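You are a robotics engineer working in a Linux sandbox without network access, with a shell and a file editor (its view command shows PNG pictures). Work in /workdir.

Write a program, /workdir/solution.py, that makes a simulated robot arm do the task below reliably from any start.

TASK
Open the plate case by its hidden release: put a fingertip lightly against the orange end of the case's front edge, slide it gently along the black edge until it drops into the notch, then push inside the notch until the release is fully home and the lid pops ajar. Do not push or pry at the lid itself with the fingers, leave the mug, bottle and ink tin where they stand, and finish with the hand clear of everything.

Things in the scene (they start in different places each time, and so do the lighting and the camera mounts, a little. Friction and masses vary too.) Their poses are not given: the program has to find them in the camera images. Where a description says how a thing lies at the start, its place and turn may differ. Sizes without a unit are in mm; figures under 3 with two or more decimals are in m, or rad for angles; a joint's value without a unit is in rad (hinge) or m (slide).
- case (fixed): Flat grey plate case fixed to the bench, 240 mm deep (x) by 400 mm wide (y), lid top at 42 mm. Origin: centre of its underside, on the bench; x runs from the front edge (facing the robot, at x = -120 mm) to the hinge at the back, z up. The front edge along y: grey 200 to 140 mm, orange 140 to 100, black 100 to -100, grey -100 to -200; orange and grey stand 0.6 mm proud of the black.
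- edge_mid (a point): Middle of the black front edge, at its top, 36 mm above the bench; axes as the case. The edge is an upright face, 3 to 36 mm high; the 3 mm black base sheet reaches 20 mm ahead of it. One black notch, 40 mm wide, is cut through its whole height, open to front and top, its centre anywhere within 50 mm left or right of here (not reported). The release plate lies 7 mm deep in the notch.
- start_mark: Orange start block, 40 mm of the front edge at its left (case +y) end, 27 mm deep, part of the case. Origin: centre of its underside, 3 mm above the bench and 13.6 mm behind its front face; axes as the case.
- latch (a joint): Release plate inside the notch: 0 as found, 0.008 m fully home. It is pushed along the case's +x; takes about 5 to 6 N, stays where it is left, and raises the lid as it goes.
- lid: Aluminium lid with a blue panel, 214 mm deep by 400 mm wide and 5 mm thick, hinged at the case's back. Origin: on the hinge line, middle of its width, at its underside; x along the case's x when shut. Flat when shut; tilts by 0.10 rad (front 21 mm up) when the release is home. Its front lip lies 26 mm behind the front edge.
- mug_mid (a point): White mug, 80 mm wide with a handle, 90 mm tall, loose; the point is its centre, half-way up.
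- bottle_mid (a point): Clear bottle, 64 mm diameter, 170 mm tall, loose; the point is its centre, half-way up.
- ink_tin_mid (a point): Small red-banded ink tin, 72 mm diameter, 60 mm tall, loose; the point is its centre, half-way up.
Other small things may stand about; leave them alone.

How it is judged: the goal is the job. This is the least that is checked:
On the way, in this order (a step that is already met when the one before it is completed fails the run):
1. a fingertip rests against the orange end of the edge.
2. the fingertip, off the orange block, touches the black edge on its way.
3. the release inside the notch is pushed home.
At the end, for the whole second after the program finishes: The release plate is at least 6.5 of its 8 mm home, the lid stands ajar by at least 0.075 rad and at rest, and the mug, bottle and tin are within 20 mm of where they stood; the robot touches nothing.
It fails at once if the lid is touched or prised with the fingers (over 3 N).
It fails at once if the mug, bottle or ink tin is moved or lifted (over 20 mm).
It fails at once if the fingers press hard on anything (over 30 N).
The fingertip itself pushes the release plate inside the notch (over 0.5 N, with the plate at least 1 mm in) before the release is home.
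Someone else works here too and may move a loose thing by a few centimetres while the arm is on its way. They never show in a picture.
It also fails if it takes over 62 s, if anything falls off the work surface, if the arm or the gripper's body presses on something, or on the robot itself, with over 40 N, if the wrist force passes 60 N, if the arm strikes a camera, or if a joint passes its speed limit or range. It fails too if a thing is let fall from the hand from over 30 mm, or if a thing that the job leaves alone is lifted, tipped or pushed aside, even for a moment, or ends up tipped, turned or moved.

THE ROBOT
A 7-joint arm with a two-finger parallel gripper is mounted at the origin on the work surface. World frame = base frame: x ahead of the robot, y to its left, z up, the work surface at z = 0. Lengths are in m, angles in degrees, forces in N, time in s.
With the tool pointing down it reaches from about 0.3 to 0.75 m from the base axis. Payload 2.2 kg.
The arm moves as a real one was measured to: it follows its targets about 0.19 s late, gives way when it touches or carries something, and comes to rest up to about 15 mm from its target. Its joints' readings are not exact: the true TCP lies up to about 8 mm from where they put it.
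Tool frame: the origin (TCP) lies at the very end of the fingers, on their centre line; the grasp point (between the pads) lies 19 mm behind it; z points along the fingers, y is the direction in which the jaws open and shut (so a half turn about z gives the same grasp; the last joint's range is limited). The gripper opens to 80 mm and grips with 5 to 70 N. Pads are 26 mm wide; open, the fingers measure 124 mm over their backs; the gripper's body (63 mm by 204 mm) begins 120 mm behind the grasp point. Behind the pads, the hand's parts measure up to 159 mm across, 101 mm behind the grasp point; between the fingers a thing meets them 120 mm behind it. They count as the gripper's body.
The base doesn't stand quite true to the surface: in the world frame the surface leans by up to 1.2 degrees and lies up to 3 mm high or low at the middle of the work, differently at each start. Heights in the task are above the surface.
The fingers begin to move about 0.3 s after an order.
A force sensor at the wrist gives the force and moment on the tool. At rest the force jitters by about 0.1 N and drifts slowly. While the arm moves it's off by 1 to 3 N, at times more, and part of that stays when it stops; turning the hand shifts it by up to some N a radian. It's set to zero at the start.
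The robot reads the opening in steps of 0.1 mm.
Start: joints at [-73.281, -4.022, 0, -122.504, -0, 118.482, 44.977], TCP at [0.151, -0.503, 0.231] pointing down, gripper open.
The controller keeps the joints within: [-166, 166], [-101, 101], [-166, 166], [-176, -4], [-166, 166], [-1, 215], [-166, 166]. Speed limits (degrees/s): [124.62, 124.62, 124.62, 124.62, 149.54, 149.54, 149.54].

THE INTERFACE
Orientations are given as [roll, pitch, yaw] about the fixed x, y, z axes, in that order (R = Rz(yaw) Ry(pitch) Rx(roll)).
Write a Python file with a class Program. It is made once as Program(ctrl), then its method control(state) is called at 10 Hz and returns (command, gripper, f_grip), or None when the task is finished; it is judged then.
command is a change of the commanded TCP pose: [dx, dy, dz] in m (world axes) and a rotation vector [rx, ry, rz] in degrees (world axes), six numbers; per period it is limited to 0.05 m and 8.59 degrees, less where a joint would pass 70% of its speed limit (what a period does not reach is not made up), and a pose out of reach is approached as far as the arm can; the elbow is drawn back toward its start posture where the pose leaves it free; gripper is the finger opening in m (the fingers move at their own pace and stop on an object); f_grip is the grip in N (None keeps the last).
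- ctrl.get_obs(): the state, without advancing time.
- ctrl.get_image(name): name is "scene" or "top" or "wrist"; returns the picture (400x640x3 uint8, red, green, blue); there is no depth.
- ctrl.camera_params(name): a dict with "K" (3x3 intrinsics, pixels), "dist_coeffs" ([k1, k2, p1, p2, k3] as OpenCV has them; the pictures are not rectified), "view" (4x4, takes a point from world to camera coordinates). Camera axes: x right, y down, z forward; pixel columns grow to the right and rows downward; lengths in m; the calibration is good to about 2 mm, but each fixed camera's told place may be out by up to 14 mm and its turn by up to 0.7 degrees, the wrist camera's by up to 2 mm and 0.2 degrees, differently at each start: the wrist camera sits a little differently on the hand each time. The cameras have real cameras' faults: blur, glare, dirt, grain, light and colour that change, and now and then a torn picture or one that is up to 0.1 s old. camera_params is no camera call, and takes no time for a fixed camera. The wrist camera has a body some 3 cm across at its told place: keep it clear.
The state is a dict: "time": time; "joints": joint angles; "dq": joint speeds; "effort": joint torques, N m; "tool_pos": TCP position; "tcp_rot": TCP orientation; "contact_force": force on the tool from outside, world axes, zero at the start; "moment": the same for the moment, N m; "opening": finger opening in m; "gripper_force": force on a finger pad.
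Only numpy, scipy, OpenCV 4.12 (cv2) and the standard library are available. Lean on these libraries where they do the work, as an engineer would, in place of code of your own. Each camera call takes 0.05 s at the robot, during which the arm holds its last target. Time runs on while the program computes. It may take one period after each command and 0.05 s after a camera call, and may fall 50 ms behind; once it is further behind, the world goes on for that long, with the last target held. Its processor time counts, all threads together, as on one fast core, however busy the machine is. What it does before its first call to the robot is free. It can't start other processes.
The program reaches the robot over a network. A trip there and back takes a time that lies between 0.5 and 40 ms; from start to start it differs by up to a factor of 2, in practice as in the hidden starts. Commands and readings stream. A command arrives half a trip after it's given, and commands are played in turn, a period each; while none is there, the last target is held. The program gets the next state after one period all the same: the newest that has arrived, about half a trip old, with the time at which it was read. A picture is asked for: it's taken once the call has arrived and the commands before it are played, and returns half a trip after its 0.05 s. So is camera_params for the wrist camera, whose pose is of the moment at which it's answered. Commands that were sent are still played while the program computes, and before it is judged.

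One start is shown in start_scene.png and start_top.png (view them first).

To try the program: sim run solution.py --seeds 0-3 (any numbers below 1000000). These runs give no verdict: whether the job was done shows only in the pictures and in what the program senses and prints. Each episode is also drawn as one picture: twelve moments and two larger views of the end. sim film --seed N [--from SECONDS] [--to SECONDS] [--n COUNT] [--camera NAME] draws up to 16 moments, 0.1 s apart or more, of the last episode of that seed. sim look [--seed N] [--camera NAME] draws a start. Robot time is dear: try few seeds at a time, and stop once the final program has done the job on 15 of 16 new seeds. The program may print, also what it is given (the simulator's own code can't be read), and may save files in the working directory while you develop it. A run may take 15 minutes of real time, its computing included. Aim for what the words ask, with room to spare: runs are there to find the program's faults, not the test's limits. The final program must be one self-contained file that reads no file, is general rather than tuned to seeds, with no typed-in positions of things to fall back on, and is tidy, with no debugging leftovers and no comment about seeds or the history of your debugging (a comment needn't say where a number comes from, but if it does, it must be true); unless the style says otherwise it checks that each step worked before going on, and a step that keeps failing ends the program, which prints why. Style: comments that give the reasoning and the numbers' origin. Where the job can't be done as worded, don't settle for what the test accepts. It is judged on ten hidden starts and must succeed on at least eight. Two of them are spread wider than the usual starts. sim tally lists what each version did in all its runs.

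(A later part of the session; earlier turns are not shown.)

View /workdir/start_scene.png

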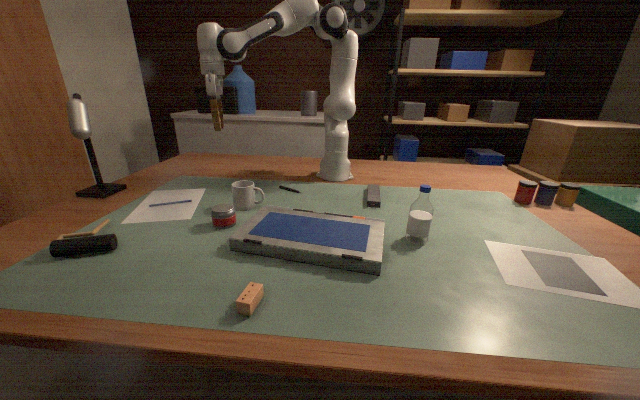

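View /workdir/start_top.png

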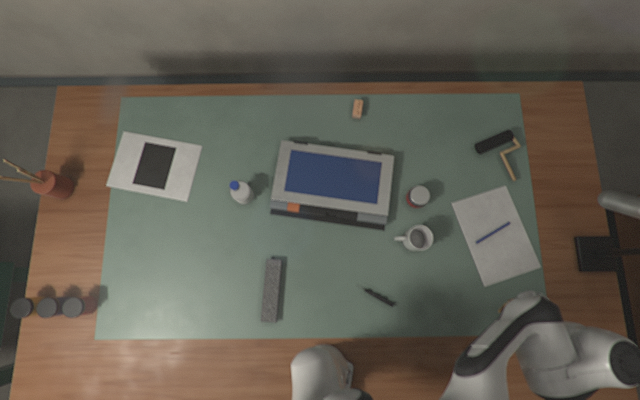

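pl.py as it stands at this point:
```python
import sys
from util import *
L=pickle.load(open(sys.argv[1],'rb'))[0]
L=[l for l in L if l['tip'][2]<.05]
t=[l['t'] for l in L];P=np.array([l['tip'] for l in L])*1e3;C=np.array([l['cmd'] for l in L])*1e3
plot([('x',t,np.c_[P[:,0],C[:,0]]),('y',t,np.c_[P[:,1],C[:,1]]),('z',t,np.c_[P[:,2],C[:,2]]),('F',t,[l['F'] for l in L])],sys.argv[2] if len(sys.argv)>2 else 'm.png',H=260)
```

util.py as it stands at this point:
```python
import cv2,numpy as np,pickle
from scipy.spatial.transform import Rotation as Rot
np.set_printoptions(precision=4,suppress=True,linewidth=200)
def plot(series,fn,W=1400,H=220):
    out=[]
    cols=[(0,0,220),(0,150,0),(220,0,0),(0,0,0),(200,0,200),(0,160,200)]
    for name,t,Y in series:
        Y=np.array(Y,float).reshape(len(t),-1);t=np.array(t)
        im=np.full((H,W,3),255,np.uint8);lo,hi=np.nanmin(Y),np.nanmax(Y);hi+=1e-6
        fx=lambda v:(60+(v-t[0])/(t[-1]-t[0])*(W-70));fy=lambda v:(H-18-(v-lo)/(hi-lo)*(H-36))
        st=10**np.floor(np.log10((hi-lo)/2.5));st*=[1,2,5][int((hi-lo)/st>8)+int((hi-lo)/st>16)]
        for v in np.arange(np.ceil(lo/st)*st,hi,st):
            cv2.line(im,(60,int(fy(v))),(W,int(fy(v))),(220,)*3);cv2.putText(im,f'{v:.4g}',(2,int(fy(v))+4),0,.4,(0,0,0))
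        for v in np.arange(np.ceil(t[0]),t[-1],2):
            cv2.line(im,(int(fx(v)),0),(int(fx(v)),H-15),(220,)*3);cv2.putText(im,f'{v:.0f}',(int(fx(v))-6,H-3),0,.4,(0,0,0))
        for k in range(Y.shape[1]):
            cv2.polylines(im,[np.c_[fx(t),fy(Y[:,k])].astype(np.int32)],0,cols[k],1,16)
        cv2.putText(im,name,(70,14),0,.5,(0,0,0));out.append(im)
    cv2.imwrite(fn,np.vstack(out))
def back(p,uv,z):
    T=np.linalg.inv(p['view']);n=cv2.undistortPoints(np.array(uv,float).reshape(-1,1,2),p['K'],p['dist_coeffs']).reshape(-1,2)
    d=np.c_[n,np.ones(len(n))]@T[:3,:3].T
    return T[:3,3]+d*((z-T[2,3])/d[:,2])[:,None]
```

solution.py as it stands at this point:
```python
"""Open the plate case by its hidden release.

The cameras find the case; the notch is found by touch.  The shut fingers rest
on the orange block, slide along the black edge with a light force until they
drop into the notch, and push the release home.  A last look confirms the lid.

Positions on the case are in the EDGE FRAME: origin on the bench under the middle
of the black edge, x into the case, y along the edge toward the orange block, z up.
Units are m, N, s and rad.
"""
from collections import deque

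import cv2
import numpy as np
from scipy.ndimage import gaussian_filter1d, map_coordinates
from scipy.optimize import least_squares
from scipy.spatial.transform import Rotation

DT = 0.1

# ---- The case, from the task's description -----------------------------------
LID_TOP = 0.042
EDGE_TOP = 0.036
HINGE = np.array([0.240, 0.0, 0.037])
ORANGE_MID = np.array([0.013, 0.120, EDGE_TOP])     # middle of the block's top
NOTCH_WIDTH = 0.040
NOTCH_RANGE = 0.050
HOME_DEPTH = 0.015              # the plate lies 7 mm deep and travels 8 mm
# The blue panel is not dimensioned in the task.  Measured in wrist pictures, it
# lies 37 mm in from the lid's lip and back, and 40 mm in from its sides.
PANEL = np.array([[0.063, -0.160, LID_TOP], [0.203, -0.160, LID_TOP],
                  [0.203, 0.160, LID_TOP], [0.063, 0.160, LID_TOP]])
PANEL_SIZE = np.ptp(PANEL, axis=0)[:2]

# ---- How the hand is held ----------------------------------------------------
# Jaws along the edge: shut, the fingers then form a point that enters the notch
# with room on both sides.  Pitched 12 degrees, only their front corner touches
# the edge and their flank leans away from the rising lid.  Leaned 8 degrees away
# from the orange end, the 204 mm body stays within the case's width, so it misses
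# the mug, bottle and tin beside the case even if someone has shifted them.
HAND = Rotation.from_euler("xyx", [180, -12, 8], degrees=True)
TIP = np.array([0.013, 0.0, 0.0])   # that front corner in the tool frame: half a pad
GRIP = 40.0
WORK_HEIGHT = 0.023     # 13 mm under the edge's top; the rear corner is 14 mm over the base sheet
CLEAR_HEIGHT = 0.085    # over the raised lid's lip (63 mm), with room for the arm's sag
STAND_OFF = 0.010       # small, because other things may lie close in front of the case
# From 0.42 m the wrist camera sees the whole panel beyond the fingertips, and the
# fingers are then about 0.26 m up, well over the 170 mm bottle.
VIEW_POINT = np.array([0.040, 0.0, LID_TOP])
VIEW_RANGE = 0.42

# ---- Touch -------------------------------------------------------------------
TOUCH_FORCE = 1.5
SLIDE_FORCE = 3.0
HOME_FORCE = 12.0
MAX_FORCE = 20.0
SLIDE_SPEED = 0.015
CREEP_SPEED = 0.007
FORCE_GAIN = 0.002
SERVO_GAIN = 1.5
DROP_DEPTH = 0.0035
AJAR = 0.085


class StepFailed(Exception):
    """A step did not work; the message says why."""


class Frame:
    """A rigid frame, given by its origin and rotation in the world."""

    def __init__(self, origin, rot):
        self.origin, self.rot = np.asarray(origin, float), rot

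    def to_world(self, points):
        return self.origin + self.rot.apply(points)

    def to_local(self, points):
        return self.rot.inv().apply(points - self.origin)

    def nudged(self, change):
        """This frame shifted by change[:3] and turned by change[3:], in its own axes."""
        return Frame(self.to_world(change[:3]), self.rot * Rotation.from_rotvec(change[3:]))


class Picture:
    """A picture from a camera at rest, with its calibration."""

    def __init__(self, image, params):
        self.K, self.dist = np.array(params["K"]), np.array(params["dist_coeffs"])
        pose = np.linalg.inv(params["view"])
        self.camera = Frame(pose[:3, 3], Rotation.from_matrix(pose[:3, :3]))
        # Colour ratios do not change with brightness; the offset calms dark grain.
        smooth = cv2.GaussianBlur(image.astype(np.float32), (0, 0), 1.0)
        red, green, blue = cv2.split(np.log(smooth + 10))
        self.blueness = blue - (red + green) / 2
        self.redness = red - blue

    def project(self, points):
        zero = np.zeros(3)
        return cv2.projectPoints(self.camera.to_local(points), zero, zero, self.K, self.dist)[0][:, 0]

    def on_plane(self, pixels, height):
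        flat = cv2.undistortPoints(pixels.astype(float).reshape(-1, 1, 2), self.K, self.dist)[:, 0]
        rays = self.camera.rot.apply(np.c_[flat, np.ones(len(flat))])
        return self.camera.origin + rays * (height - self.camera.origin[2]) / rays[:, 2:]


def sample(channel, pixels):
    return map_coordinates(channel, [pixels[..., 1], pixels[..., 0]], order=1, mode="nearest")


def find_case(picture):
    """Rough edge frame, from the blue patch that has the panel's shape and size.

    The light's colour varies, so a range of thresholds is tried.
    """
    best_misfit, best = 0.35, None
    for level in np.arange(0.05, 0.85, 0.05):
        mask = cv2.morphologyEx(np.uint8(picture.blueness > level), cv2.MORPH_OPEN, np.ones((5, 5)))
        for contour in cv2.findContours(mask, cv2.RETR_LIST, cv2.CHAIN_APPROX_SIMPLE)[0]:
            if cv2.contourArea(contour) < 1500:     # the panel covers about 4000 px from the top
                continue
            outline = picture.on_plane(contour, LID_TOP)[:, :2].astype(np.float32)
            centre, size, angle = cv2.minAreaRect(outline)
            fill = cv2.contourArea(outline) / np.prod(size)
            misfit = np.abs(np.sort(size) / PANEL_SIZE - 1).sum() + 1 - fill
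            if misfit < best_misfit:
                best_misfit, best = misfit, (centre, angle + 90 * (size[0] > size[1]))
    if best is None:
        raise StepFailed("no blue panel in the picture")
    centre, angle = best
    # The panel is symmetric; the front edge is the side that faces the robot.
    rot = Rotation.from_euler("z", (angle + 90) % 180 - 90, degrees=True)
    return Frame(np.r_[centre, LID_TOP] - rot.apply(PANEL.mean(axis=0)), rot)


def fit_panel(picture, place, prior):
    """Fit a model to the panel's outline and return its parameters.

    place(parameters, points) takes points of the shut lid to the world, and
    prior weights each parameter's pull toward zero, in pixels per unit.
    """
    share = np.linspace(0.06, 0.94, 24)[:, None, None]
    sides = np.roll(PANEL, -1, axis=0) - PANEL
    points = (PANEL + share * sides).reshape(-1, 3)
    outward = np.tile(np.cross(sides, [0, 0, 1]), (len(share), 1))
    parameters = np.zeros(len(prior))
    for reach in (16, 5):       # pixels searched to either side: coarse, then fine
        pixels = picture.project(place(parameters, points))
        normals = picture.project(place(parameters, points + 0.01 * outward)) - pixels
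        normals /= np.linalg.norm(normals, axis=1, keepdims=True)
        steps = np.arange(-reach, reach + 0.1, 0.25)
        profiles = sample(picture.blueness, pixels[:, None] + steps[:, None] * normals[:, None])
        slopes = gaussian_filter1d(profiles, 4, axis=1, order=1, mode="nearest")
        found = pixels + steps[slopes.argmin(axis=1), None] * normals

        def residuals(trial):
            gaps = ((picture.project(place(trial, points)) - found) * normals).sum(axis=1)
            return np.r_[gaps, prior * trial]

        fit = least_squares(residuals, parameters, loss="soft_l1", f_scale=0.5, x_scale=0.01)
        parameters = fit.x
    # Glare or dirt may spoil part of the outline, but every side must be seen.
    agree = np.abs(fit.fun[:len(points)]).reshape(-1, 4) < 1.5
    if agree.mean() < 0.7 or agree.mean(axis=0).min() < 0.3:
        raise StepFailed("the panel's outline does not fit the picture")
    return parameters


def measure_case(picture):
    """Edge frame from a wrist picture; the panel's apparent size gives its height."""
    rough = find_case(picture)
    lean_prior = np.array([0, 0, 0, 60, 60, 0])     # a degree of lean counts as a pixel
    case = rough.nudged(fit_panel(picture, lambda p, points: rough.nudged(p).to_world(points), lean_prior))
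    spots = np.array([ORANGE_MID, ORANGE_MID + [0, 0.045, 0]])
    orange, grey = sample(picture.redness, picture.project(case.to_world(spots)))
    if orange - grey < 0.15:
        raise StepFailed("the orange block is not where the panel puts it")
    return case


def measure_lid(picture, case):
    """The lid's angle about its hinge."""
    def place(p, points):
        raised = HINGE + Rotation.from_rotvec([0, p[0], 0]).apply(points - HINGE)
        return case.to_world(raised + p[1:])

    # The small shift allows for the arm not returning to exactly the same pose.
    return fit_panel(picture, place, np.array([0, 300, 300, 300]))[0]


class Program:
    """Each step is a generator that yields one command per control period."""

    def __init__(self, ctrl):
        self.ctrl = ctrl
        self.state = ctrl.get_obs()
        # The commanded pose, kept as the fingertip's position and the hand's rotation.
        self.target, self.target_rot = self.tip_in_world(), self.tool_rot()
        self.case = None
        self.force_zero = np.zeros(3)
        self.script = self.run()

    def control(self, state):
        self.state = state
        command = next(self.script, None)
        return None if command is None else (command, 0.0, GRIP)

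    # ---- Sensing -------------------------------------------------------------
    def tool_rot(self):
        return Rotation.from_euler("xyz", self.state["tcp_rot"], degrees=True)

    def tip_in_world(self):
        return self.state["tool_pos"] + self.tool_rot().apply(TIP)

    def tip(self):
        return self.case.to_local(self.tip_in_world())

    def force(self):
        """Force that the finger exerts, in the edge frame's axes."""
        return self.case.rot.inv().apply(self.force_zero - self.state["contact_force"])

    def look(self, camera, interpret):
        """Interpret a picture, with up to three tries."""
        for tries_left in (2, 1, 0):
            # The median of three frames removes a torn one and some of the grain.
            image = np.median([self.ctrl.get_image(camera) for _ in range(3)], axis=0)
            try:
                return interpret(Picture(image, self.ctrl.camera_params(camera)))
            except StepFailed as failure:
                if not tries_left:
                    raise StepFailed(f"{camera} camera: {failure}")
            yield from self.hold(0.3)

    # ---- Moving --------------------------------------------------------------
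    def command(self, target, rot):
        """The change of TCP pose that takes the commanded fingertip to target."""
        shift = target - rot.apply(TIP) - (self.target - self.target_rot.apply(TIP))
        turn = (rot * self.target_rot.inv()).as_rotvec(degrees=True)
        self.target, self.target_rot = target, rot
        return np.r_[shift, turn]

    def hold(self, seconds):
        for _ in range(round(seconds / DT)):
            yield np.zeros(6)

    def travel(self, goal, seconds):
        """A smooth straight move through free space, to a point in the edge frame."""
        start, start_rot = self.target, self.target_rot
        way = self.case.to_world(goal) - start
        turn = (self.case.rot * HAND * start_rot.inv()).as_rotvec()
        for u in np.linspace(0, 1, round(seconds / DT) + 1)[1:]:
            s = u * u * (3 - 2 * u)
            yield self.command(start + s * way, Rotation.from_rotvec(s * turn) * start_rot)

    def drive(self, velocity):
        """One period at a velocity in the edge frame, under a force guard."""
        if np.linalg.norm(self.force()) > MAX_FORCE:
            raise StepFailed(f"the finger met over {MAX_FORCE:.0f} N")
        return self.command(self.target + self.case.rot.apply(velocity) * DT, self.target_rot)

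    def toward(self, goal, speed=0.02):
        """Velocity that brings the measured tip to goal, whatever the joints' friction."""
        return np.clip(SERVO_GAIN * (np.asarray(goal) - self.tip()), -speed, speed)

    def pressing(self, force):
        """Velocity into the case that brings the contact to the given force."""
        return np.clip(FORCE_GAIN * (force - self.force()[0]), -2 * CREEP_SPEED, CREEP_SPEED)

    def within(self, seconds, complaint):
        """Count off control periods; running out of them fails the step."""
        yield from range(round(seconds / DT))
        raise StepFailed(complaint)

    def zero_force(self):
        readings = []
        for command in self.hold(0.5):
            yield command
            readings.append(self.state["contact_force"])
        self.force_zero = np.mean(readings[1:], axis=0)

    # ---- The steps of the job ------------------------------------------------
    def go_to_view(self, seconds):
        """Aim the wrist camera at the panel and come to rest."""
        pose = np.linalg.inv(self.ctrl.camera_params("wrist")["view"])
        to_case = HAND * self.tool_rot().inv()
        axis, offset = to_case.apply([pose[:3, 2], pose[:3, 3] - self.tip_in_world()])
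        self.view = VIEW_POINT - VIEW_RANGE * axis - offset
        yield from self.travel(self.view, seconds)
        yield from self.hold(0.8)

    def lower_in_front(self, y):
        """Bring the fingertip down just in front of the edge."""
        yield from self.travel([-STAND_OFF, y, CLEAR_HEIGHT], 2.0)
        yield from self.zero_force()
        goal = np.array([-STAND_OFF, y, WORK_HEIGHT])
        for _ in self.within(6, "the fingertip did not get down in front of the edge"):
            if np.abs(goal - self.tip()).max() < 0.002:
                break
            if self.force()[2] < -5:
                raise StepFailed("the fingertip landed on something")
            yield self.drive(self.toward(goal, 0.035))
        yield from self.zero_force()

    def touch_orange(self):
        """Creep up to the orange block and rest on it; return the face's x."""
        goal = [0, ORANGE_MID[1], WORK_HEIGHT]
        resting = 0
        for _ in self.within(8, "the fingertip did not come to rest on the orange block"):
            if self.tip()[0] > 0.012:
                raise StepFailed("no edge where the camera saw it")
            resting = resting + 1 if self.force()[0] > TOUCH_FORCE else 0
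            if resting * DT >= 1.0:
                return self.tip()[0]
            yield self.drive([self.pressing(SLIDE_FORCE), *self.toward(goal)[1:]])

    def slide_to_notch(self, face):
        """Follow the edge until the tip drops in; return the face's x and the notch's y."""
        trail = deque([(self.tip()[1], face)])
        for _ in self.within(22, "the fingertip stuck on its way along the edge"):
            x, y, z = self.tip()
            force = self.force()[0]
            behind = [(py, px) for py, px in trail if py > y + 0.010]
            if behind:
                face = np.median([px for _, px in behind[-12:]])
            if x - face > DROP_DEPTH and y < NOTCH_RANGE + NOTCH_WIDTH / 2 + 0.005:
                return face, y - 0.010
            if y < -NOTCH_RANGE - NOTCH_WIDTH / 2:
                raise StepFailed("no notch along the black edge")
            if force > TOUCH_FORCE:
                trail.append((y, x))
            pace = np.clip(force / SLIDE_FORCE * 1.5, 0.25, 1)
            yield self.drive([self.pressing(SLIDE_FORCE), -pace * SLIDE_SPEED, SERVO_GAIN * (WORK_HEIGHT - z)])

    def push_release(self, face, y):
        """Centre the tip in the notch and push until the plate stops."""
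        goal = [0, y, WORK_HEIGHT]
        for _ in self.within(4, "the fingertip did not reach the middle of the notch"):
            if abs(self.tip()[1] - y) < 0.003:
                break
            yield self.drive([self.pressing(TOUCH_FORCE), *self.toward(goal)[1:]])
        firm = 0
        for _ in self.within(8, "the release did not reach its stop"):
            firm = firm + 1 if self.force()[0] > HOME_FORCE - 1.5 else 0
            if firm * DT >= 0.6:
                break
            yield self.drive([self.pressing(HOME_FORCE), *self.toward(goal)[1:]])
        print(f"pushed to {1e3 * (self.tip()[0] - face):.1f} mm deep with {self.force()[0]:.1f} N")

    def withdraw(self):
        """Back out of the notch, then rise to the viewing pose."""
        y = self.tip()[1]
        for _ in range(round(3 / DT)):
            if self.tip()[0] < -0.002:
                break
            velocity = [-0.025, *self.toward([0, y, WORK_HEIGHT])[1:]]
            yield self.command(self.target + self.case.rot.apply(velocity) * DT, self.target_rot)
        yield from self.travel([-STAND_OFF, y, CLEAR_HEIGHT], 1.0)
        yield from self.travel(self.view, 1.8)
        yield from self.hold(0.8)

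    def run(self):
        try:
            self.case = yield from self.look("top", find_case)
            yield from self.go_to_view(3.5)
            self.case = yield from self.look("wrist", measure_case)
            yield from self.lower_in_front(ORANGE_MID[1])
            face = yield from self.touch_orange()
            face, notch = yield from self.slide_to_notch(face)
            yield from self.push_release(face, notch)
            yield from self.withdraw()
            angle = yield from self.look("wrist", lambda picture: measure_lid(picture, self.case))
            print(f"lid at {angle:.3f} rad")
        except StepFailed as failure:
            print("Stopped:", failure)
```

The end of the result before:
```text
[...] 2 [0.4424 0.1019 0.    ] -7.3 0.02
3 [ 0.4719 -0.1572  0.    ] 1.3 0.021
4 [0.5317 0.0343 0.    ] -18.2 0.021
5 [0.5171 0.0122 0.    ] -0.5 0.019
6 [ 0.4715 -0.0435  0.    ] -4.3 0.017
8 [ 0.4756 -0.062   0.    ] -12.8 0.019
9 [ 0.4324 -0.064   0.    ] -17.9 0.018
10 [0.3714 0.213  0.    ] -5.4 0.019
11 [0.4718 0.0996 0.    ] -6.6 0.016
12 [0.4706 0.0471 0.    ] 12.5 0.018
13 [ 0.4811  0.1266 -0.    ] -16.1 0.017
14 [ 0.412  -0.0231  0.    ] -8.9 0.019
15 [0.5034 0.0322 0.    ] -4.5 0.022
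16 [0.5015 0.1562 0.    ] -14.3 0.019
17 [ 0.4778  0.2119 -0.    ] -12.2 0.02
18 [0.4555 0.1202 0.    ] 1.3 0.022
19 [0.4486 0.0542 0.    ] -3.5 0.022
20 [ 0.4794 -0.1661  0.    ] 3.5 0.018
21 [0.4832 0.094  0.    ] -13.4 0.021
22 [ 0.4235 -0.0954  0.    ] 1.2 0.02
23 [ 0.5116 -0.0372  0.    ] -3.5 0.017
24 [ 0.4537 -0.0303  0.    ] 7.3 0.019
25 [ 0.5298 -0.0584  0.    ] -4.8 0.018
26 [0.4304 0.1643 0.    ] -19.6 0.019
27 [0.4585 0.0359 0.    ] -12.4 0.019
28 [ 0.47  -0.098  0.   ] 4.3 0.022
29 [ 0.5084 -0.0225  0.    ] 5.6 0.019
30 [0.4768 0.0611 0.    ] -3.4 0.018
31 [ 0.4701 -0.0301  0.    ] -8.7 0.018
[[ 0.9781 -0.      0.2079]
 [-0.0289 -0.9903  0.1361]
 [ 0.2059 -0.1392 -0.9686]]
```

```bash
cd /workdir; cat solution.py tail.py > dev.py; sim run dev.py --seeds 11-12; f=($(ls -t d/r_*)); python3 pl.py ${f[0]} m.png; python3 pl.py ${f[1]} m2.png
```

View /workdir/m.png

View /workdir/m2.png

```text
seed 11: ran (32.62 s)
  peaks (forces smoothed over 0.04 s; joint_speed as a share of its limit): {'wrist_N': 12.88, 'joint_speed': 0.34}
  printed:
    6.7 lower_in_front/zero_force tip [-16.4 109.7  90.5] F [ 0.  -0.9 -0.2]
    7.2 lower_in_front tip [-14.7 114.6  83.3] F [ 0.2  0.2 -0. ]
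    9.4 lower_in_front/zero_force tip [ -9.5 120.8  24.2] F [ 0.3  0.1 -0.3]
    9.9 touch_orange tip [ -8.9 120.7  23.2] F [ 0.2  0.1 -0.2]
    12.4 slide_to_notch tip [ -2.4 120.6  22.6] F [ 4.4  1.5 -2.5]
    17.2 push_release tip [ 3.3 55.6 23.6] F [ 0.2  0.5 -0. ]
    pushed to 17.1 mm deep with 11.1 N
    24.1 withdraw tip [16.3 45.4 23.2] F [11.1 -1.1 -5.1]
    Stopped: wrist camera: the panel's outline does not fit the picture
    31.1  tip [ 41.2 -53.5 255.3] F [-0.1  0.   0.2]
    d/r_219689361.pkl case [ 0.4572 -0.0731  0.0026] [ -7.66  -3.13 -17.19]
seed 12: ran (37.35 s)
  peaks (forces smoothed over 0.04 s; joint_speed as a share of its limit): {'wrist_N': 15.69, 'joint_speed': 0.35}
  printed:
    6.7 lower_in_front/zero_force tip [-13.7 103.9  91. ] F [ 0.3  0.2 -0.3]
    7.2 lower_in_front tip [-12.8 113.9  82.1] F [ 0.2  0.4 -0.1]
    9.4 lower_in_front/zero_force tip [ -9.4 120.5  24.6] F [0.3 0.4 0.2]
    9.9 touch_orange tip [ -7.8 120.6  24. ] F [-0.   0.1  0.1]
    11.4 slide_to_notch tip [ -5.6 120.8  23.7] F [ 3.   1.  -1.7]
    21.3 push_release tip [  2.  -15.9  23.8] F [ 0.1 -0.2 -0.4]
    pushed to 27.3 mm deep with 11.6 N
    28.5 withdraw tip [ 24.  -25.6  23.8] F [ 11.6   2.4 -10.3]
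    Stopped: wrist camera: the panel's outline does not fit the picture
    35.8  tip [ 41.6 -52.1 253.7] F [-0.1 -0.1 -0.1]
    d/r_219694376.pkl case [0.4164 0.2072 0.0076] [ -7.68  -2.82 -11.99]
seed 11 drawn, picture: /workdir/pics/film_3_11.png
seed 12 drawn, picture: /workdir/pics/film_3_12.png
2 run
```

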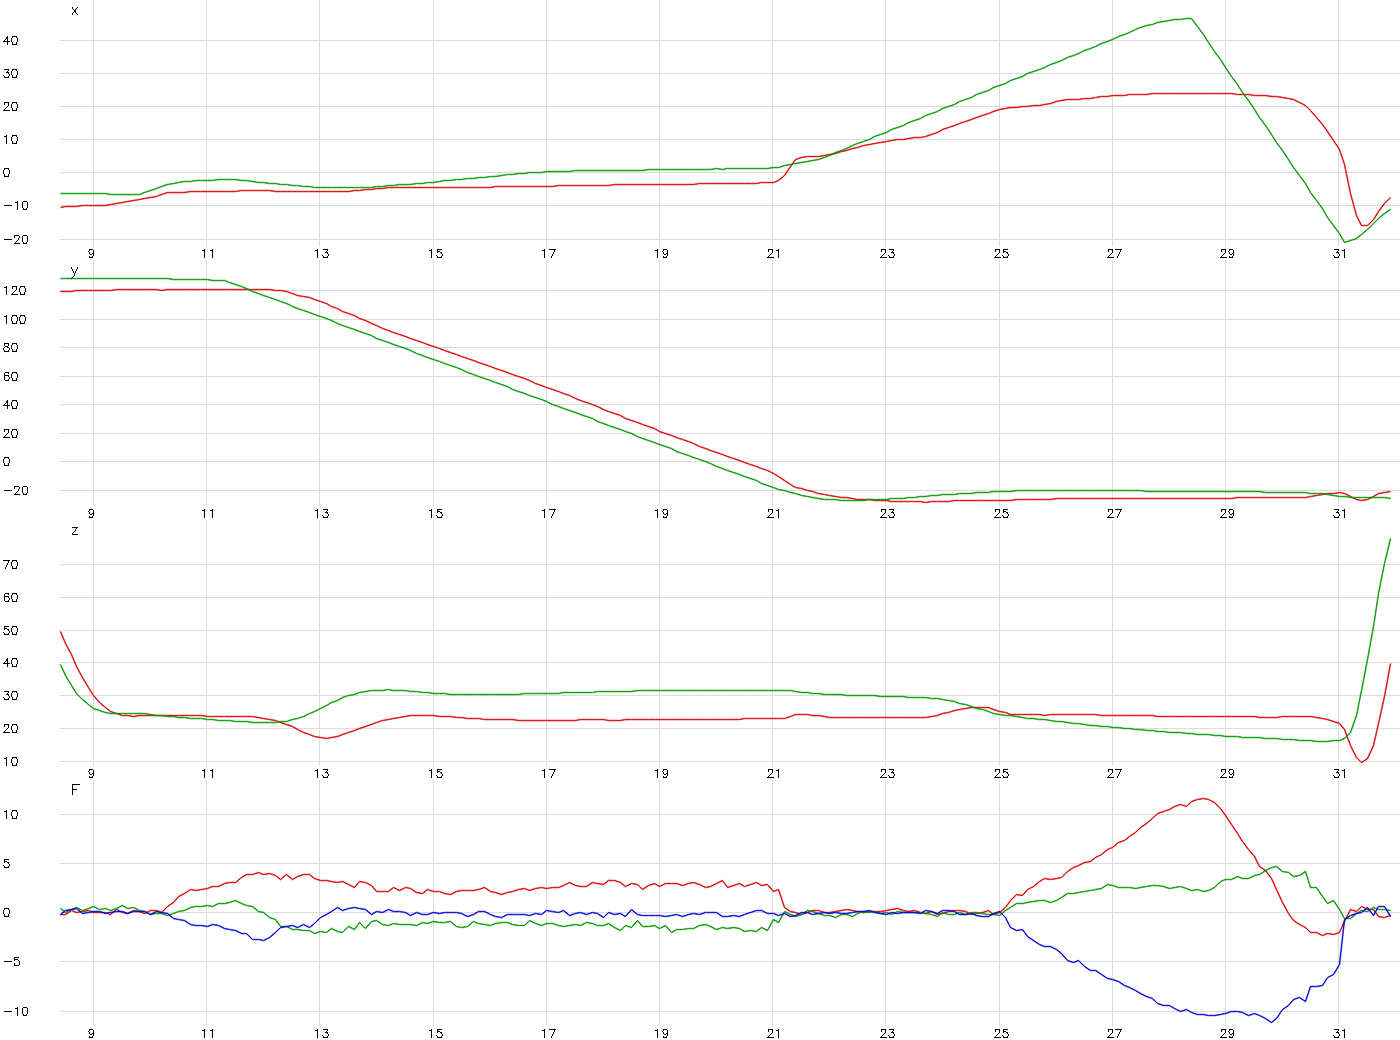

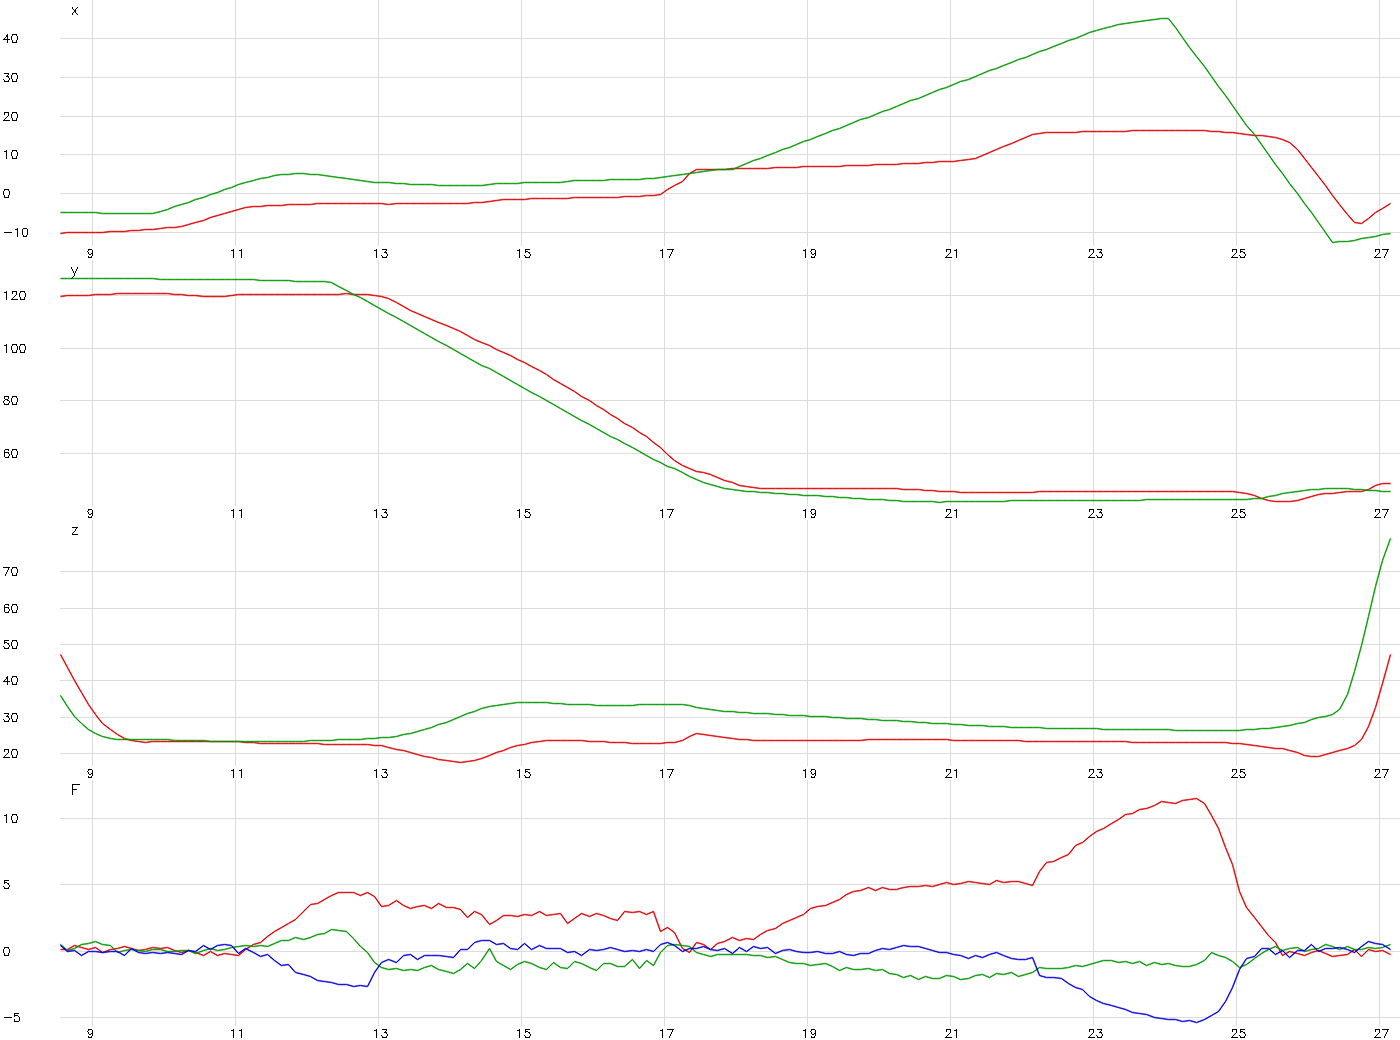

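```bash
cd /workdir; cat > ov.py <<'E'
import sys,solution as S
from util import *
rows=[]
for fn in sys.argv[1:]:
    L,sh,o,r=pickle.load(open(fn,'rb'));case=S.Frame(o,Rot.from_rotvec(r));row=[]
    for n,ims,p in (sh[1],sh[-1]):
        im=np.median(ims,axis=0);P=S.Picture(im,p);im=np.ascontiguousarray(im[...,::-1].astype(np.uint8))
        for q in P.project(case.to_world(np.r_[S.PANEL,[S.ORANGE_MID]])): cv2.circle(im,tuple(np.round(q).astype(int)),2,(0,255,255),-1)
        row.append(im)
    print(P.camera.origin,P.camera.rot.as_matrix()[:,2],L[55]['q'])
    rows.append(np.hstack(row))
cv2.imwrite('m.png',np.vstack(rows))
E
python3 ov.py d/r_*.pkl
```

View /workdir/m.png

```text
[ 0.4972 -0.0815  0.4616] [ 0.0042 -0.0084 -1.    ] [ -18.4938  -20.4501   14.7249 -154.1027   13.1314  147.2468   47.1571]
[0.4595 0.2025 0.4645] [ 0.0032 -0.0034 -1.    ] [   6.8325  -17.196    26.6257 -149.1865    1.8197  145.643    88.4494]
```

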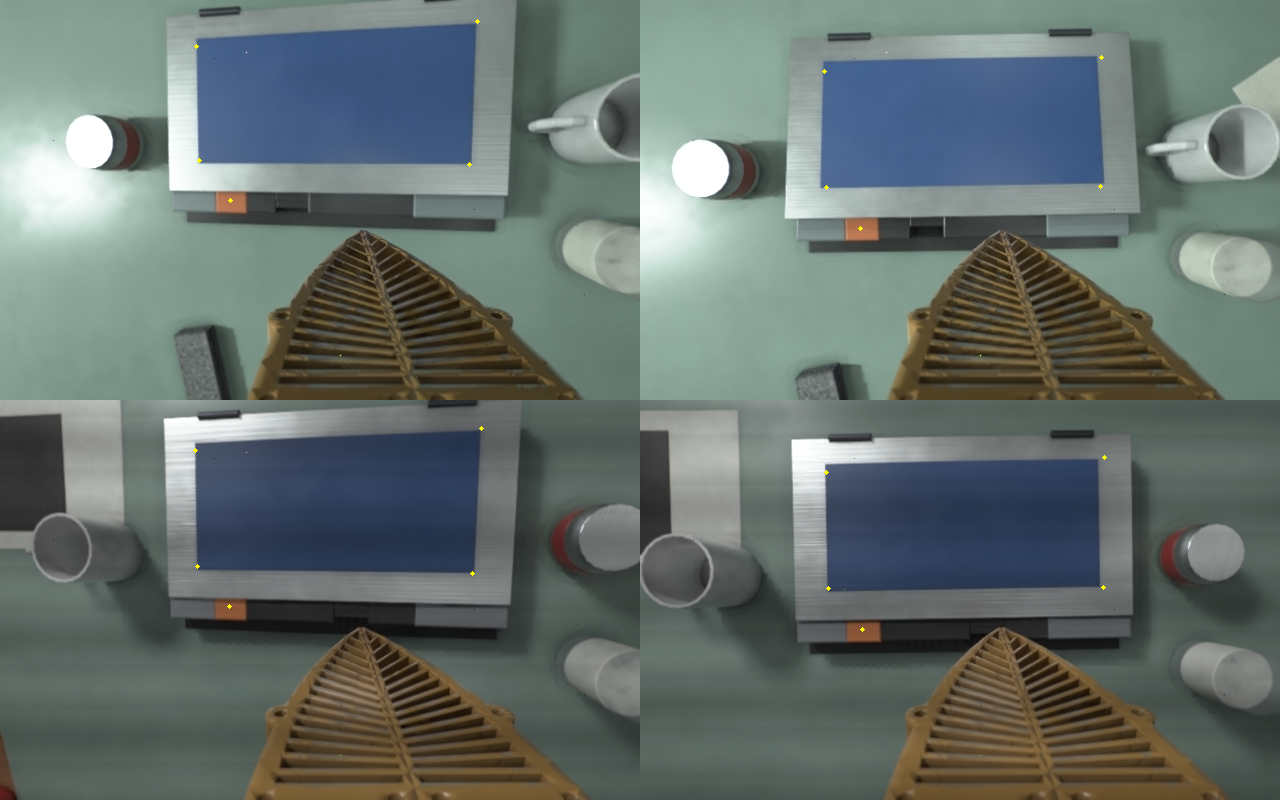

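```bash
cd /workdir; cat > dbg.py <<'E'
import sys,solution as S,glob
from util import *
ls=S.least_squares
def w(*a,**k):
    r=ls(*a,**k);print(r.x,r.cost,r.nfev,r.status);print(r.fun[:96].reshape(-1,4).T.round(1)[:,::2]);return r
S.least_squares=w
for fn in sorted(glob.glob('d/r_*')):
    L,sh,o,r=pickle.load(open(fn,'rb'))
    print([(s[0],len(s[1])) for s in sh])
    n,ims,p=sh[1];P=S.Picture(np.median(ims,axis=0),p);print(P.camera.origin,P.camera.rot.as_matrix()[:,2])
    c=S.find_case(P);print(c.origin,c.rot.as_euler('xyz',degrees=True),P.project(c.to_world(S.PANEL)))
    try: c=S.measure_case(P);print(c.origin,c.rot.as_euler('xyz',degrees=True))
    except Exception as e: print(e)
E
python3 dbg.py
```

```text
[('top', 3), ('wrist', 3), ('wrist', 3), ('wrist', 3), ('wrist', 3)]
[ 0.4829 -0.1394  0.4553] [-0.0244  0.1589 -0.987 ]
[ 0.4579 -0.0772  0.    ] [  0.       0.     -16.3706] [[472.3634 157.8971]
 [475.9487  27.2809]
 [196.568   42.3396]
 [198.1301 158.8185]]
[-0.0024  0.0035  0.0042 -0.1423 -0.0467 -0.0153] 55.78734268436771 18 2
[[-0.9 -0.7 -0.6 -0.4 -0.1 -0.   0.6  0.6  0.7  1.1  1.4  1.6]
 [ 2.2  1.   0.2 -0.9 -1.8 -2.7 -3.8 -4.6 -5.1 -5.8 -6.4 -7.3]
 [ 0.6  0.5  0.3  0.2  0.1  0.2  0.1  0.2  0.1  0.  -0.1 -0.2]
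 [-1.5 -1.3 -1.3 -1.2 -1.2 -1.1 -1.  -0.7 -0.6 -0.3  0.1  0.4]]
[-0.0019  0.0037  0.0026 -0.1341 -0.0537 -0.0179] 42.48750890959619 6 2
[[-1.  -0.7 -0.6 -0.3 -0.1 -0.   0.5  0.6  0.8  1.1  1.2  1.5]
 [ 1.5  0.6  0.1 -0.8 -1.6 -2.5 -2.9 -3.2 -3.4 -3.5 -3.6 -3.5]
 [ 0.6  0.3  0.3  0.3  0.1  0.3  0.3  0.1  0.1  0.  -0.2 -0.2]
 [-2.  -1.7 -1.6 -1.6 -1.5 -1.4 -1.1 -1.  -0.7 -0.4  0.2  0.5]]
[ 0.4572 -0.0731  0.0026] [ -7.6638  -3.1341 -17.1908]
[('top', 3), ('wrist', 3), ('wrist', 3), ('wrist', 3), ('wrist', 3)]
[0.4584 0.1444 0.4535] [-0.0431  0.1533 -0.9872]
[0.4179 0.2038 0.    ] [  0.       0.     -11.3586] [[473.414  166.6439]
 [478.2959  35.6489]
 [197.1541  47.2843]
 [198.0245 164.4609]]
[-0.0027  0.0028  0.0096 -0.1439 -0.0395 -0.0115] 54.544955121114505 15 2
[[-0.8 -0.5 -0.3 -0.  -0.  -0.   0.2  0.5  0.6  0.9  1.2  1.3]
 [ 2.3  1.3  0.1 -0.8 -1.8 -2.8 -3.4 -4.3 -4.9 -5.4 -5.9 -6.8]
 [ 0.6  0.4  0.3  0.2  0.3  0.2  0.1 -0.   0.1  0.  -0.1  0. ]
 [-2.4 -2.2 -1.9 -1.6 -1.6 -1.  -1.  -0.7 -0.6 -0.3  0.1  0.4]]
[-0.0021  0.003   0.0076 -0.1343 -0.0485 -0.0144] 42.463842846991675 6 2
[[-0.7 -0.4 -0.4 -0.1 -0.   0.   0.1  0.4  0.7  1.   1.   1.3]
 [ 1.7  0.6  0.  -0.8 -1.4 -2.2 -2.5 -2.9 -3.3 -3.4 -3.5 -3.4]
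 [ 0.6  0.6  0.3  0.3  0.3  0.3  0.   0.   0.2 -0.  -0.  -0. ]
 [-2.8 -2.8 -2.5 -2.1 -1.8 -1.5 -1.2 -0.9 -0.6 -0.2  0.1  0.4]]
[0.4164 0.2072 0.0076] [ -7.683   -2.8238 -11.9949]
```

```bash
cd /workdir; cat > meas.py <<'E'
import solution as S,glob
from util import *
from scipy.ndimage import gaussian_filter1d as g
fs=sorted(glob.glob('d/r_*'))
L,sh,o,r=pickle.load(open(fs[1],'rb'))
n,ims,p=sh[-1];im=np.median(ims,axis=0).astype(np.float32)
im=cv2.undistort(im,p['K'],p['dist_coeffs'])
def line(ch,a,b,sign):
    a,b=np.array(a,float),np.array(b,float);d=(b-a)/np.linalg.norm(b-a);nn=np.array([d[1],-d[0]])
    pts=a+np.linspace(.05,.95,40)[:,None]*(b-a);st=np.arange(-5,5,.1)
    pr=g(S.sample(ch,pts[:,None]+st[:,None]*nn),8,axis=1,order=1,mode='nearest')
    f=pts+st[(np.abs(pr)).argmax(1),None]*nn
    l=cv2.fitLine(f.astype(np.float32),cv2.DIST_L1,0,.01,.01).ravel();return np.cross([l[2],l[3],1],[l[2]+l[0],l[3]+l[1],1])
def quad(ch,c):
    ls=[line(ch,c[i],c[(i+1)%4],1) for i in range(4)];q=np.array([np.cross(ls[i-1],ls[i]) for i in range(4)]);return q[:,:2]/q[:,2:]
gray=im.mean(2)
lid=quad(gray,[(493,215),(491,35),(151,39),(157,221)]);pan=quad(im[...,2]-im[...,0],[(461,186),(459,59),(185,64),(188,190)])
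pan2=quad(gray,[(461,186),(459,59),(185,64),(188,190)])
H=cv2.getPerspectiveTransform(lid.astype('f4'),np.float32([[26,-200],[240,-200],[240,200],[26,200]]))
print(lid,cv2.perspectiveTransform(pan[None],H),cv2.perspectiveTransform(pan2[None],H))
p0=dict(p,dist_coeffs=np.zeros(5))
for q in (lid,pan):
  w=back(p0,q,.042);print(np.linalg.norm(w-np.roll(w,1,0),axis=1))
E
python3 meas.py
```

```text
[[494.1542 214.7361]
 [492.4409  32.4668]
 [148.804   36.8021]
 [153.8516 220.5111]] [[[  60.7566 -160.0788]
  [ 211.9794 -160.5112]
  [ 210.2096  160.7027]
  [  60.1002  161.1402]]] [[[  60.3438 -160.4827]
  [ 211.9546 -160.7283]
  [ 210.3391  161.0734]
  [  59.895   161.3582]]]
[0.4004 0.2153 0.4051 0.2165]
[0.3222 0.1523 0.3248 0.1518]
```

```bash
cd /workdir; python3 - <<'E'
s=open('solution.py').read()
def rep(a,b):
    global s
    assert s.count(a)==1,a
    s=s.replace(a,b)
rep('''# lies 37 mm in from the lid's lip and back, and 40 mm in from its sides.
PANEL = np.array([[0.063, -0.160, LID_TOP], [0.203, -0.160, LID_TOP],
                  [0.203, 0.160, LID_TOP], [0.063, 0.160, LID_TOP]])''','''# is 150 by 320 mm, centred sideways, and begins 60 mm behind the front edge.
PANEL = np.array([[0.060, -0.160, LID_TOP], [0.210, -0.160, LID_TOP],
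                  [0.210, 0.160, LID_TOP], [0.060, 0.160, LID_TOP]])''')
rep('''WORK_HEIGHT = 0.023     # 13 mm under the edge's top; the rear corner is 14 mm over the base sheet''',
'''WORK_HEIGHT = 0.022     # 14 mm under the edge's top; the rear corner is 14 mm over the base sheet''')
rep("VIEW_POINT = np.array([0.040,","VIEW_POINT = np.array([0.045,")
rep("VIEW_RANGE = 0.42","VIEW_RANGE = 0.42")
a=s.index("TOUCH_FORCE = 1.5");b=s.index("class StepFailed")
s=s[:a]+'''TOUCH_FORCE = 1.5       # well over the sensor's noise at these speeds (about 0.3 N)
SLIDE_FORCE = 3.0       # light: half of what moves the release
HOME_FORCE = 10.0       # well over the release's 5 to 6 N, so the plate is on its stop
MAX_FORCE = 20.0        # give up well short of the 30 N limit
SLIDE_SPEED = 0.015     # the tip needs over 2 s to cross the notch, ample to drop in
CREEP_SPEED = 0.008     # with the arm's lag this overshoots a contact by only about 1 N
# In contact the arm was measured to give about 2 mm per N.  Both gains (m/s per N,
# and 1/s) make loops of 1 to 2 rad/s, safely slow for its 0.19 s lag.
FORCE_GAIN = 0.0025
SERVO_GAIN = 2.0
SERVO_SLACK = 0.001     # errors left alone, so the servo does not wind up against friction
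DROP_DEPTH = 0.0035     # half way from the edge's face to the plate
MAX_DEPTH = 0.020       # past home, yet short of the lid's lip at 26 mm
AJAR = 0.085            # the lid stands at 0.10 rad when home; 0.075 is the least allowed

# ---- Time --------------------------------------------------------------------
# A new try starts only if it can end, retreat included, within the 62 s allowed.
LAST_SEARCH_START = 26.0
LAST_PUSH_START = 42.0


'''+s[b:]
rep("reshape(-1, 4) < 1.5","reshape(-1, 4) < 1.0")
rep('''    spots = np.array(''','''    # The bench leans by up to 1.2 degrees and the arm's readings add a little.
    if case.rot.apply([0, 0, 1])[2] < np.cos(np.radians(3)):
        raise StepFailed("the fitted case leans more than the bench can")
    spots = np.array(''')
rep('''        self.case = None
''','''        self.case = None        # the edge frame
        self.view = None        # where the fingertip stands for wrist pictures
''')
a=s.index("    def drive(self");b=s.index("    def pressing")
s=s[:a]+'''    def drive(self, velocity):
        """One period at a velocity in the edge frame."""
        return self.command(self.target + self.case.rot.apply(velocity) * DT, self.target_rot)

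    def toward(self, goal, speed=0.02):
        """Velocity that brings the measured tip to goal.

        Joint friction alone leaves the tip up to 10 mm off its command.
        """
        error = np.asarray(goal) - self.tip()
        return np.clip(SERVO_GAIN * (error - np.clip(error, -SERVO_SLACK, SERVO_SLACK)), -speed, speed)

'''+s[b:]
rep('''        """Count off control periods; running out of them fails the step."""
        yield from range(round(seconds / DT))
''','''        """Count off a step's control periods, guarding its time and the force."""
        for period in range(round(seconds / DT)):
            if np.linalg.norm(self.force()) > MAX_FORCE:
                raise StepFailed(f"the finger met over {MAX_FORCE:.0f} N")
            yield period
''')
rep('''    def zero_force(self):
''','''    def zero_force(self):
        """Tare the sensor at rest: moving and turning the hand shift its zero."""
''')
a=s.index("    def go_to_view")
s=s[:a]+'''    def go_to_view(self):
        """Shut the fingers, aim the wrist camera at the panel and come to rest."""
        pose = np.linalg.inv(self.ctrl.camera_params("wrist")["view"])
        to_case = HAND * self.tool_rot().inv()
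        axis, offset = to_case.apply([pose[:3, 2], pose[:3, 3] - self.tip_in_world()])
        self.view = VIEW_POINT - VIEW_RANGE * axis - offset
        yield from self.travel(self.view, 3.5)
        yield from self.hold(0.8)
        if self.state["opening"] > 0.003:
            raise StepFailed("the fingers did not shut")

    def lower_in_front(self, y):
        """Bring the fingertip down just in front of the edge."""
        yield from self.travel([-STAND_OFF, y, CLEAR_HEIGHT], 2.0)
        yield from self.zero_force()
        goal = np.array([-STAND_OFF, y, WORK_HEIGHT])
        for _ in self.within(6, "the fingertip did not get down in front of the edge"):
            if np.abs(goal - self.tip()).max() < 0.003:
                break
            if self.force()[2] < -4:
                raise StepFailed("the fingertip landed on something")
            yield self.drive(self.toward(goal, 0.03))
        yield from self.zero_force()

    def touch_orange(self):
        """Creep up to the orange block and rest on it for a second; return its face's x."""
        goal = [0, ORANGE_MID[1], WORK_HEIGHT]
        resting = 0
        for _ in self.within(8, "the fingertip did not come to rest on the orange block"):
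            if self.tip()[0] > STAND_OFF:
                raise StepFailed("no edge where the camera saw it")
            resting = resting + 1 if self.force()[0] > TOUCH_FORCE else 0
            if resting * DT >= 1.0:
                return self.tip()[0]
            yield self.drive([self.pressing(SLIDE_FORCE), *self.toward(goal)[1:]])

    def slide_to_notch(self, face):
        """Follow the edge until the tip drops in; return the face's x and the notch's y."""
        notch_zone = NOTCH_RANGE + NOTCH_WIDTH / 2
        contacts = []
        for _ in self.within(20, "the fingertip stuck on its way along the edge"):
            x, y, _ = self.tip()
            force = self.force()[0]
            # Depth counts from where the face was felt a little way back, so neither
            # an error in the case's turn nor the drop itself shifts the reference.
            behind = [cx for cx, cy in contacts if cy > y + 0.008]
            if behind:
                face = np.median(behind[-10:])
            if x - face > DROP_DEPTH and y < notch_zone + 0.005:
                # The tip has run about 10 mm past the near wall by now.
                return face, y + 0.010 - NOTCH_WIDTH / 2
            if y < -notch_zone:
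                raise StepFailed("no notch along the black edge")
            if force > TOUCH_FORCE:
                contacts.append((x, y))
            # Slow down when the touch fades, so the tip cannot skip across the notch.
            pace = np.clip(force / (TOUCH_FORCE + 0.5), 0.25, 1)
            lift = self.toward([x, y, WORK_HEIGHT])[2]
            yield self.drive([self.pressing(SLIDE_FORCE), -pace * SLIDE_SPEED, lift])

    def push_release(self, face, y, force):
        """Centre the tip in the notch and push until the plate stands on its stop."""
        goal = [0, y, WORK_HEIGHT]
        for _ in self.within(4, "the fingertip did not reach the middle of the notch"):
            if abs(self.tip()[1] - y) < 0.004:
                break
            yield self.drive([self.pressing(TOUCH_FORCE), *self.toward(goal)[1:]])
        firm = 0
        for _ in self.within(10, "the release did not reach its stop"):
            depth = self.tip()[0] - face
            if depth > MAX_DEPTH:
                raise StepFailed("the fingertip missed the release plate")
            firm = firm + 1 if self.force()[0] > force else 0
            if firm * DT >= 0.5:
                break
            # The loop only nears its set force, so that is set a little higher.
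            yield self.drive([self.pressing(force + 2), *self.toward(goal)[1:]])
        print(f"Pushed {1e3 * depth:.1f} mm deep with {self.force()[0]:.1f} N.")
        if depth < HOME_DEPTH - 0.0015:
            raise StepFailed("the release stopped short of home")

    def withdraw(self):
        """Back off level, so as not to rise into the lid, then go up to the viewing pose."""
        y = self.tip()[1]
        for _ in range(round(3 / DT)):
            if self.tip()[0] < 0.002 and self.force()[0] < TOUCH_FORCE:
                break
            yield self.drive([-0.025, *self.toward([0, y, WORK_HEIGHT])[1:]])
        yield from self.travel([-STAND_OFF, y, CLEAR_HEIGHT], 1.0)
        yield from self.travel(self.view, 1.8)
        yield from self.hold(0.8)

    def open_case(self):
        """Up to three tries; once the notch is known, only the push is repeated, harder."""
        notch = None
        for attempt in range(3):
            if self.state["time"] > (LAST_SEARCH_START if notch is None else LAST_PUSH_START):
                break
            if notch is None:
                self.case = yield from self.look("wrist", measure_case)
            try:
                if notch is None:
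                    yield from self.lower_in_front(ORANGE_MID[1])
                    face = yield from self.touch_orange()
                    face, notch = yield from self.slide_to_notch(face)
                    yield from self.push_release(face, notch, HOME_FORCE)
                else:
                    yield from self.lower_in_front(notch)
                    yield from self.push_release(face, notch, 1.4 * HOME_FORCE)
            except StepFailed as failure:
                print(f"Try {attempt + 1}: {failure}.")
            yield from self.withdraw()
            angle = yield from self.look("wrist", lambda picture: measure_lid(picture, self.case))
            print(f"The lid stands at {angle:.3f} rad.")
            if angle > AJAR:
                return
        raise StepFailed("the lid is not ajar and there is no try or time left")

    def run(self):
        try:
            self.case = yield from self.look("top", find_case)
            yield from self.go_to_view()
            yield from self.open_case()
            print("Done: the case is open and the hand is clear.")
        except StepFailed as failure:
            print(f"Stopped: {failure}.")
'''
rep("from collections import deque\n\n","")
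open('solution.py','w').write(s)
E
python3 dbg.py; python3 -c "
import solution as S,glob
from util import *
for fn in sorted(glob.glob('d/r_*')):
    L,sh,o,r=pickle.load(open(fn,'rb'))
    P=[S.Picture(np.median(i,axis=0),p) for n,i,p in sh]
    c=S.measure_case(P[1]);print(S.measure_lid(P[1],c),S.measure_lid(P[-1],c))
"
```

```text
[('top', 3), ('wrist', 3), ('wrist', 3), ('wrist', 3), ('wrist', 3)]
[ 0.4829 -0.1394  0.4553] [-0.0244  0.1589 -0.987 ]
[ 0.4559 -0.0758  0.    ] [  0.       0.     -16.4527] [[471.5033 162.9898]
 [475.5472  23.0851]
 [196.1009  38.2311]
 [197.6293 163.005 ]]
[ 0.0004  0.0005 -0.0032 -0.0049 -0.0077 -0.002 ] 2.3271803333528838 9 2
[[ 0.3  0.3  0.1 -0.1  0.2 -0.  -0.   0.  -0.2 -0.1 -0.3 -0.3]
 [-0.3 -0.   0.2  0.3  0.3  0.   0.   0.1  0.3  0.3  0.1  0.1]
 [-0.5 -0.2 -0.2 -0.3 -0.3 -0.1 -0.1  0.2  0.1  0.1  0.1  0.1]
 [ 0.5  0.6  0.6  0.1  0.2 -0.   0.   0.  -0.2 -0.1 -0.1  0.2]]
[ 0.0004  0.0005 -0.0031 -0.0048 -0.0069 -0.0021] 2.051898835674831 4 2
[[ 0.2  0.2 -0.  -0.  -0.  -0.  -0.  -0.  -0.3 -0.  -0.3 -0.3]
 [-0.3 -0.   0.2  0.2  0.2  0.   0.   0.   0.3  0.3  0.3  0. ]
 [-0.5 -0.2 -0.2 -0.2 -0.2  0.   0.   0.   0.   0.   0.   0.3]
 [ 0.7  0.5  0.5  0.2  0.2 -0.  -0.  -0.  -0.3 -0.  -0.   0.2]]
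[ 0.4565 -0.0754 -0.0031] [ -0.2725  -0.3936 -16.5706]
[('top', 3), ('wrist', 3), ('wrist', 3), ('wrist', 3), ('wrist', 3)]
[0.4584 0.1444 0.4535] [-0.0431  0.1533 -0.9872]
[0.4159 0.2042 0.    ] [  0.       0.     -11.3586] [[473.2318 171.2213]
 [478.477   30.8622]
 [197.1264  43.024 ]
 [198.0672 168.5704]]
[-0.0006  0.0003  0.0021 -0.0041 -0.003   0.0004] 3.0668018439686744 8 2
[[ 0.3  0.3  0.3  0.3  0.1 -0.2 -0.2 -0.2 -0.4 -0.4 -0.4 -0.4]
 [ 0.1  0.2  0.2  0.1  0.1  0.   0.2  0.2  0.4  0.3  0.5  0.5]
 [-0.3 -0.3 -0.3 -0.3 -0.3 -0.1 -0.1 -0.2  0.1  0.1  0.3  0. ]
 [ 0.4  0.4  0.4  0.4  0.1  0.4  0.1  0.1  0.1  0.1  0.1  0.1]]
[-0.0006  0.0003  0.002  -0.0047 -0.0029  0.0004] 3.558479613727869 4 2
[[ 0.5  0.5  0.2  0.2 -0.  -0.  -0.3 -0.3 -0.5 -0.3 -0.5 -0.5]
 [ 0.3  0.  -0.   0.2  0.2  0.2  0.2  0.2  0.5  0.5  0.5  0.4]
 [-0.3 -0.3 -0.3 -0.3 -0.3 -0.3 -0.  -0.   0.2 -0.   0.2  0.2]
 [ 0.5  0.2  0.2  0.5  0.2  0.2  0.2  0.2 -0.   0.2 -0.  -0. ]]
[0.4154 0.2046 0.002 ] [ -0.2685  -0.1662 -11.3336]
-0.001760017959034274 0.09932168680512415
0.0004981337895707937 -0.002512169054963385
```

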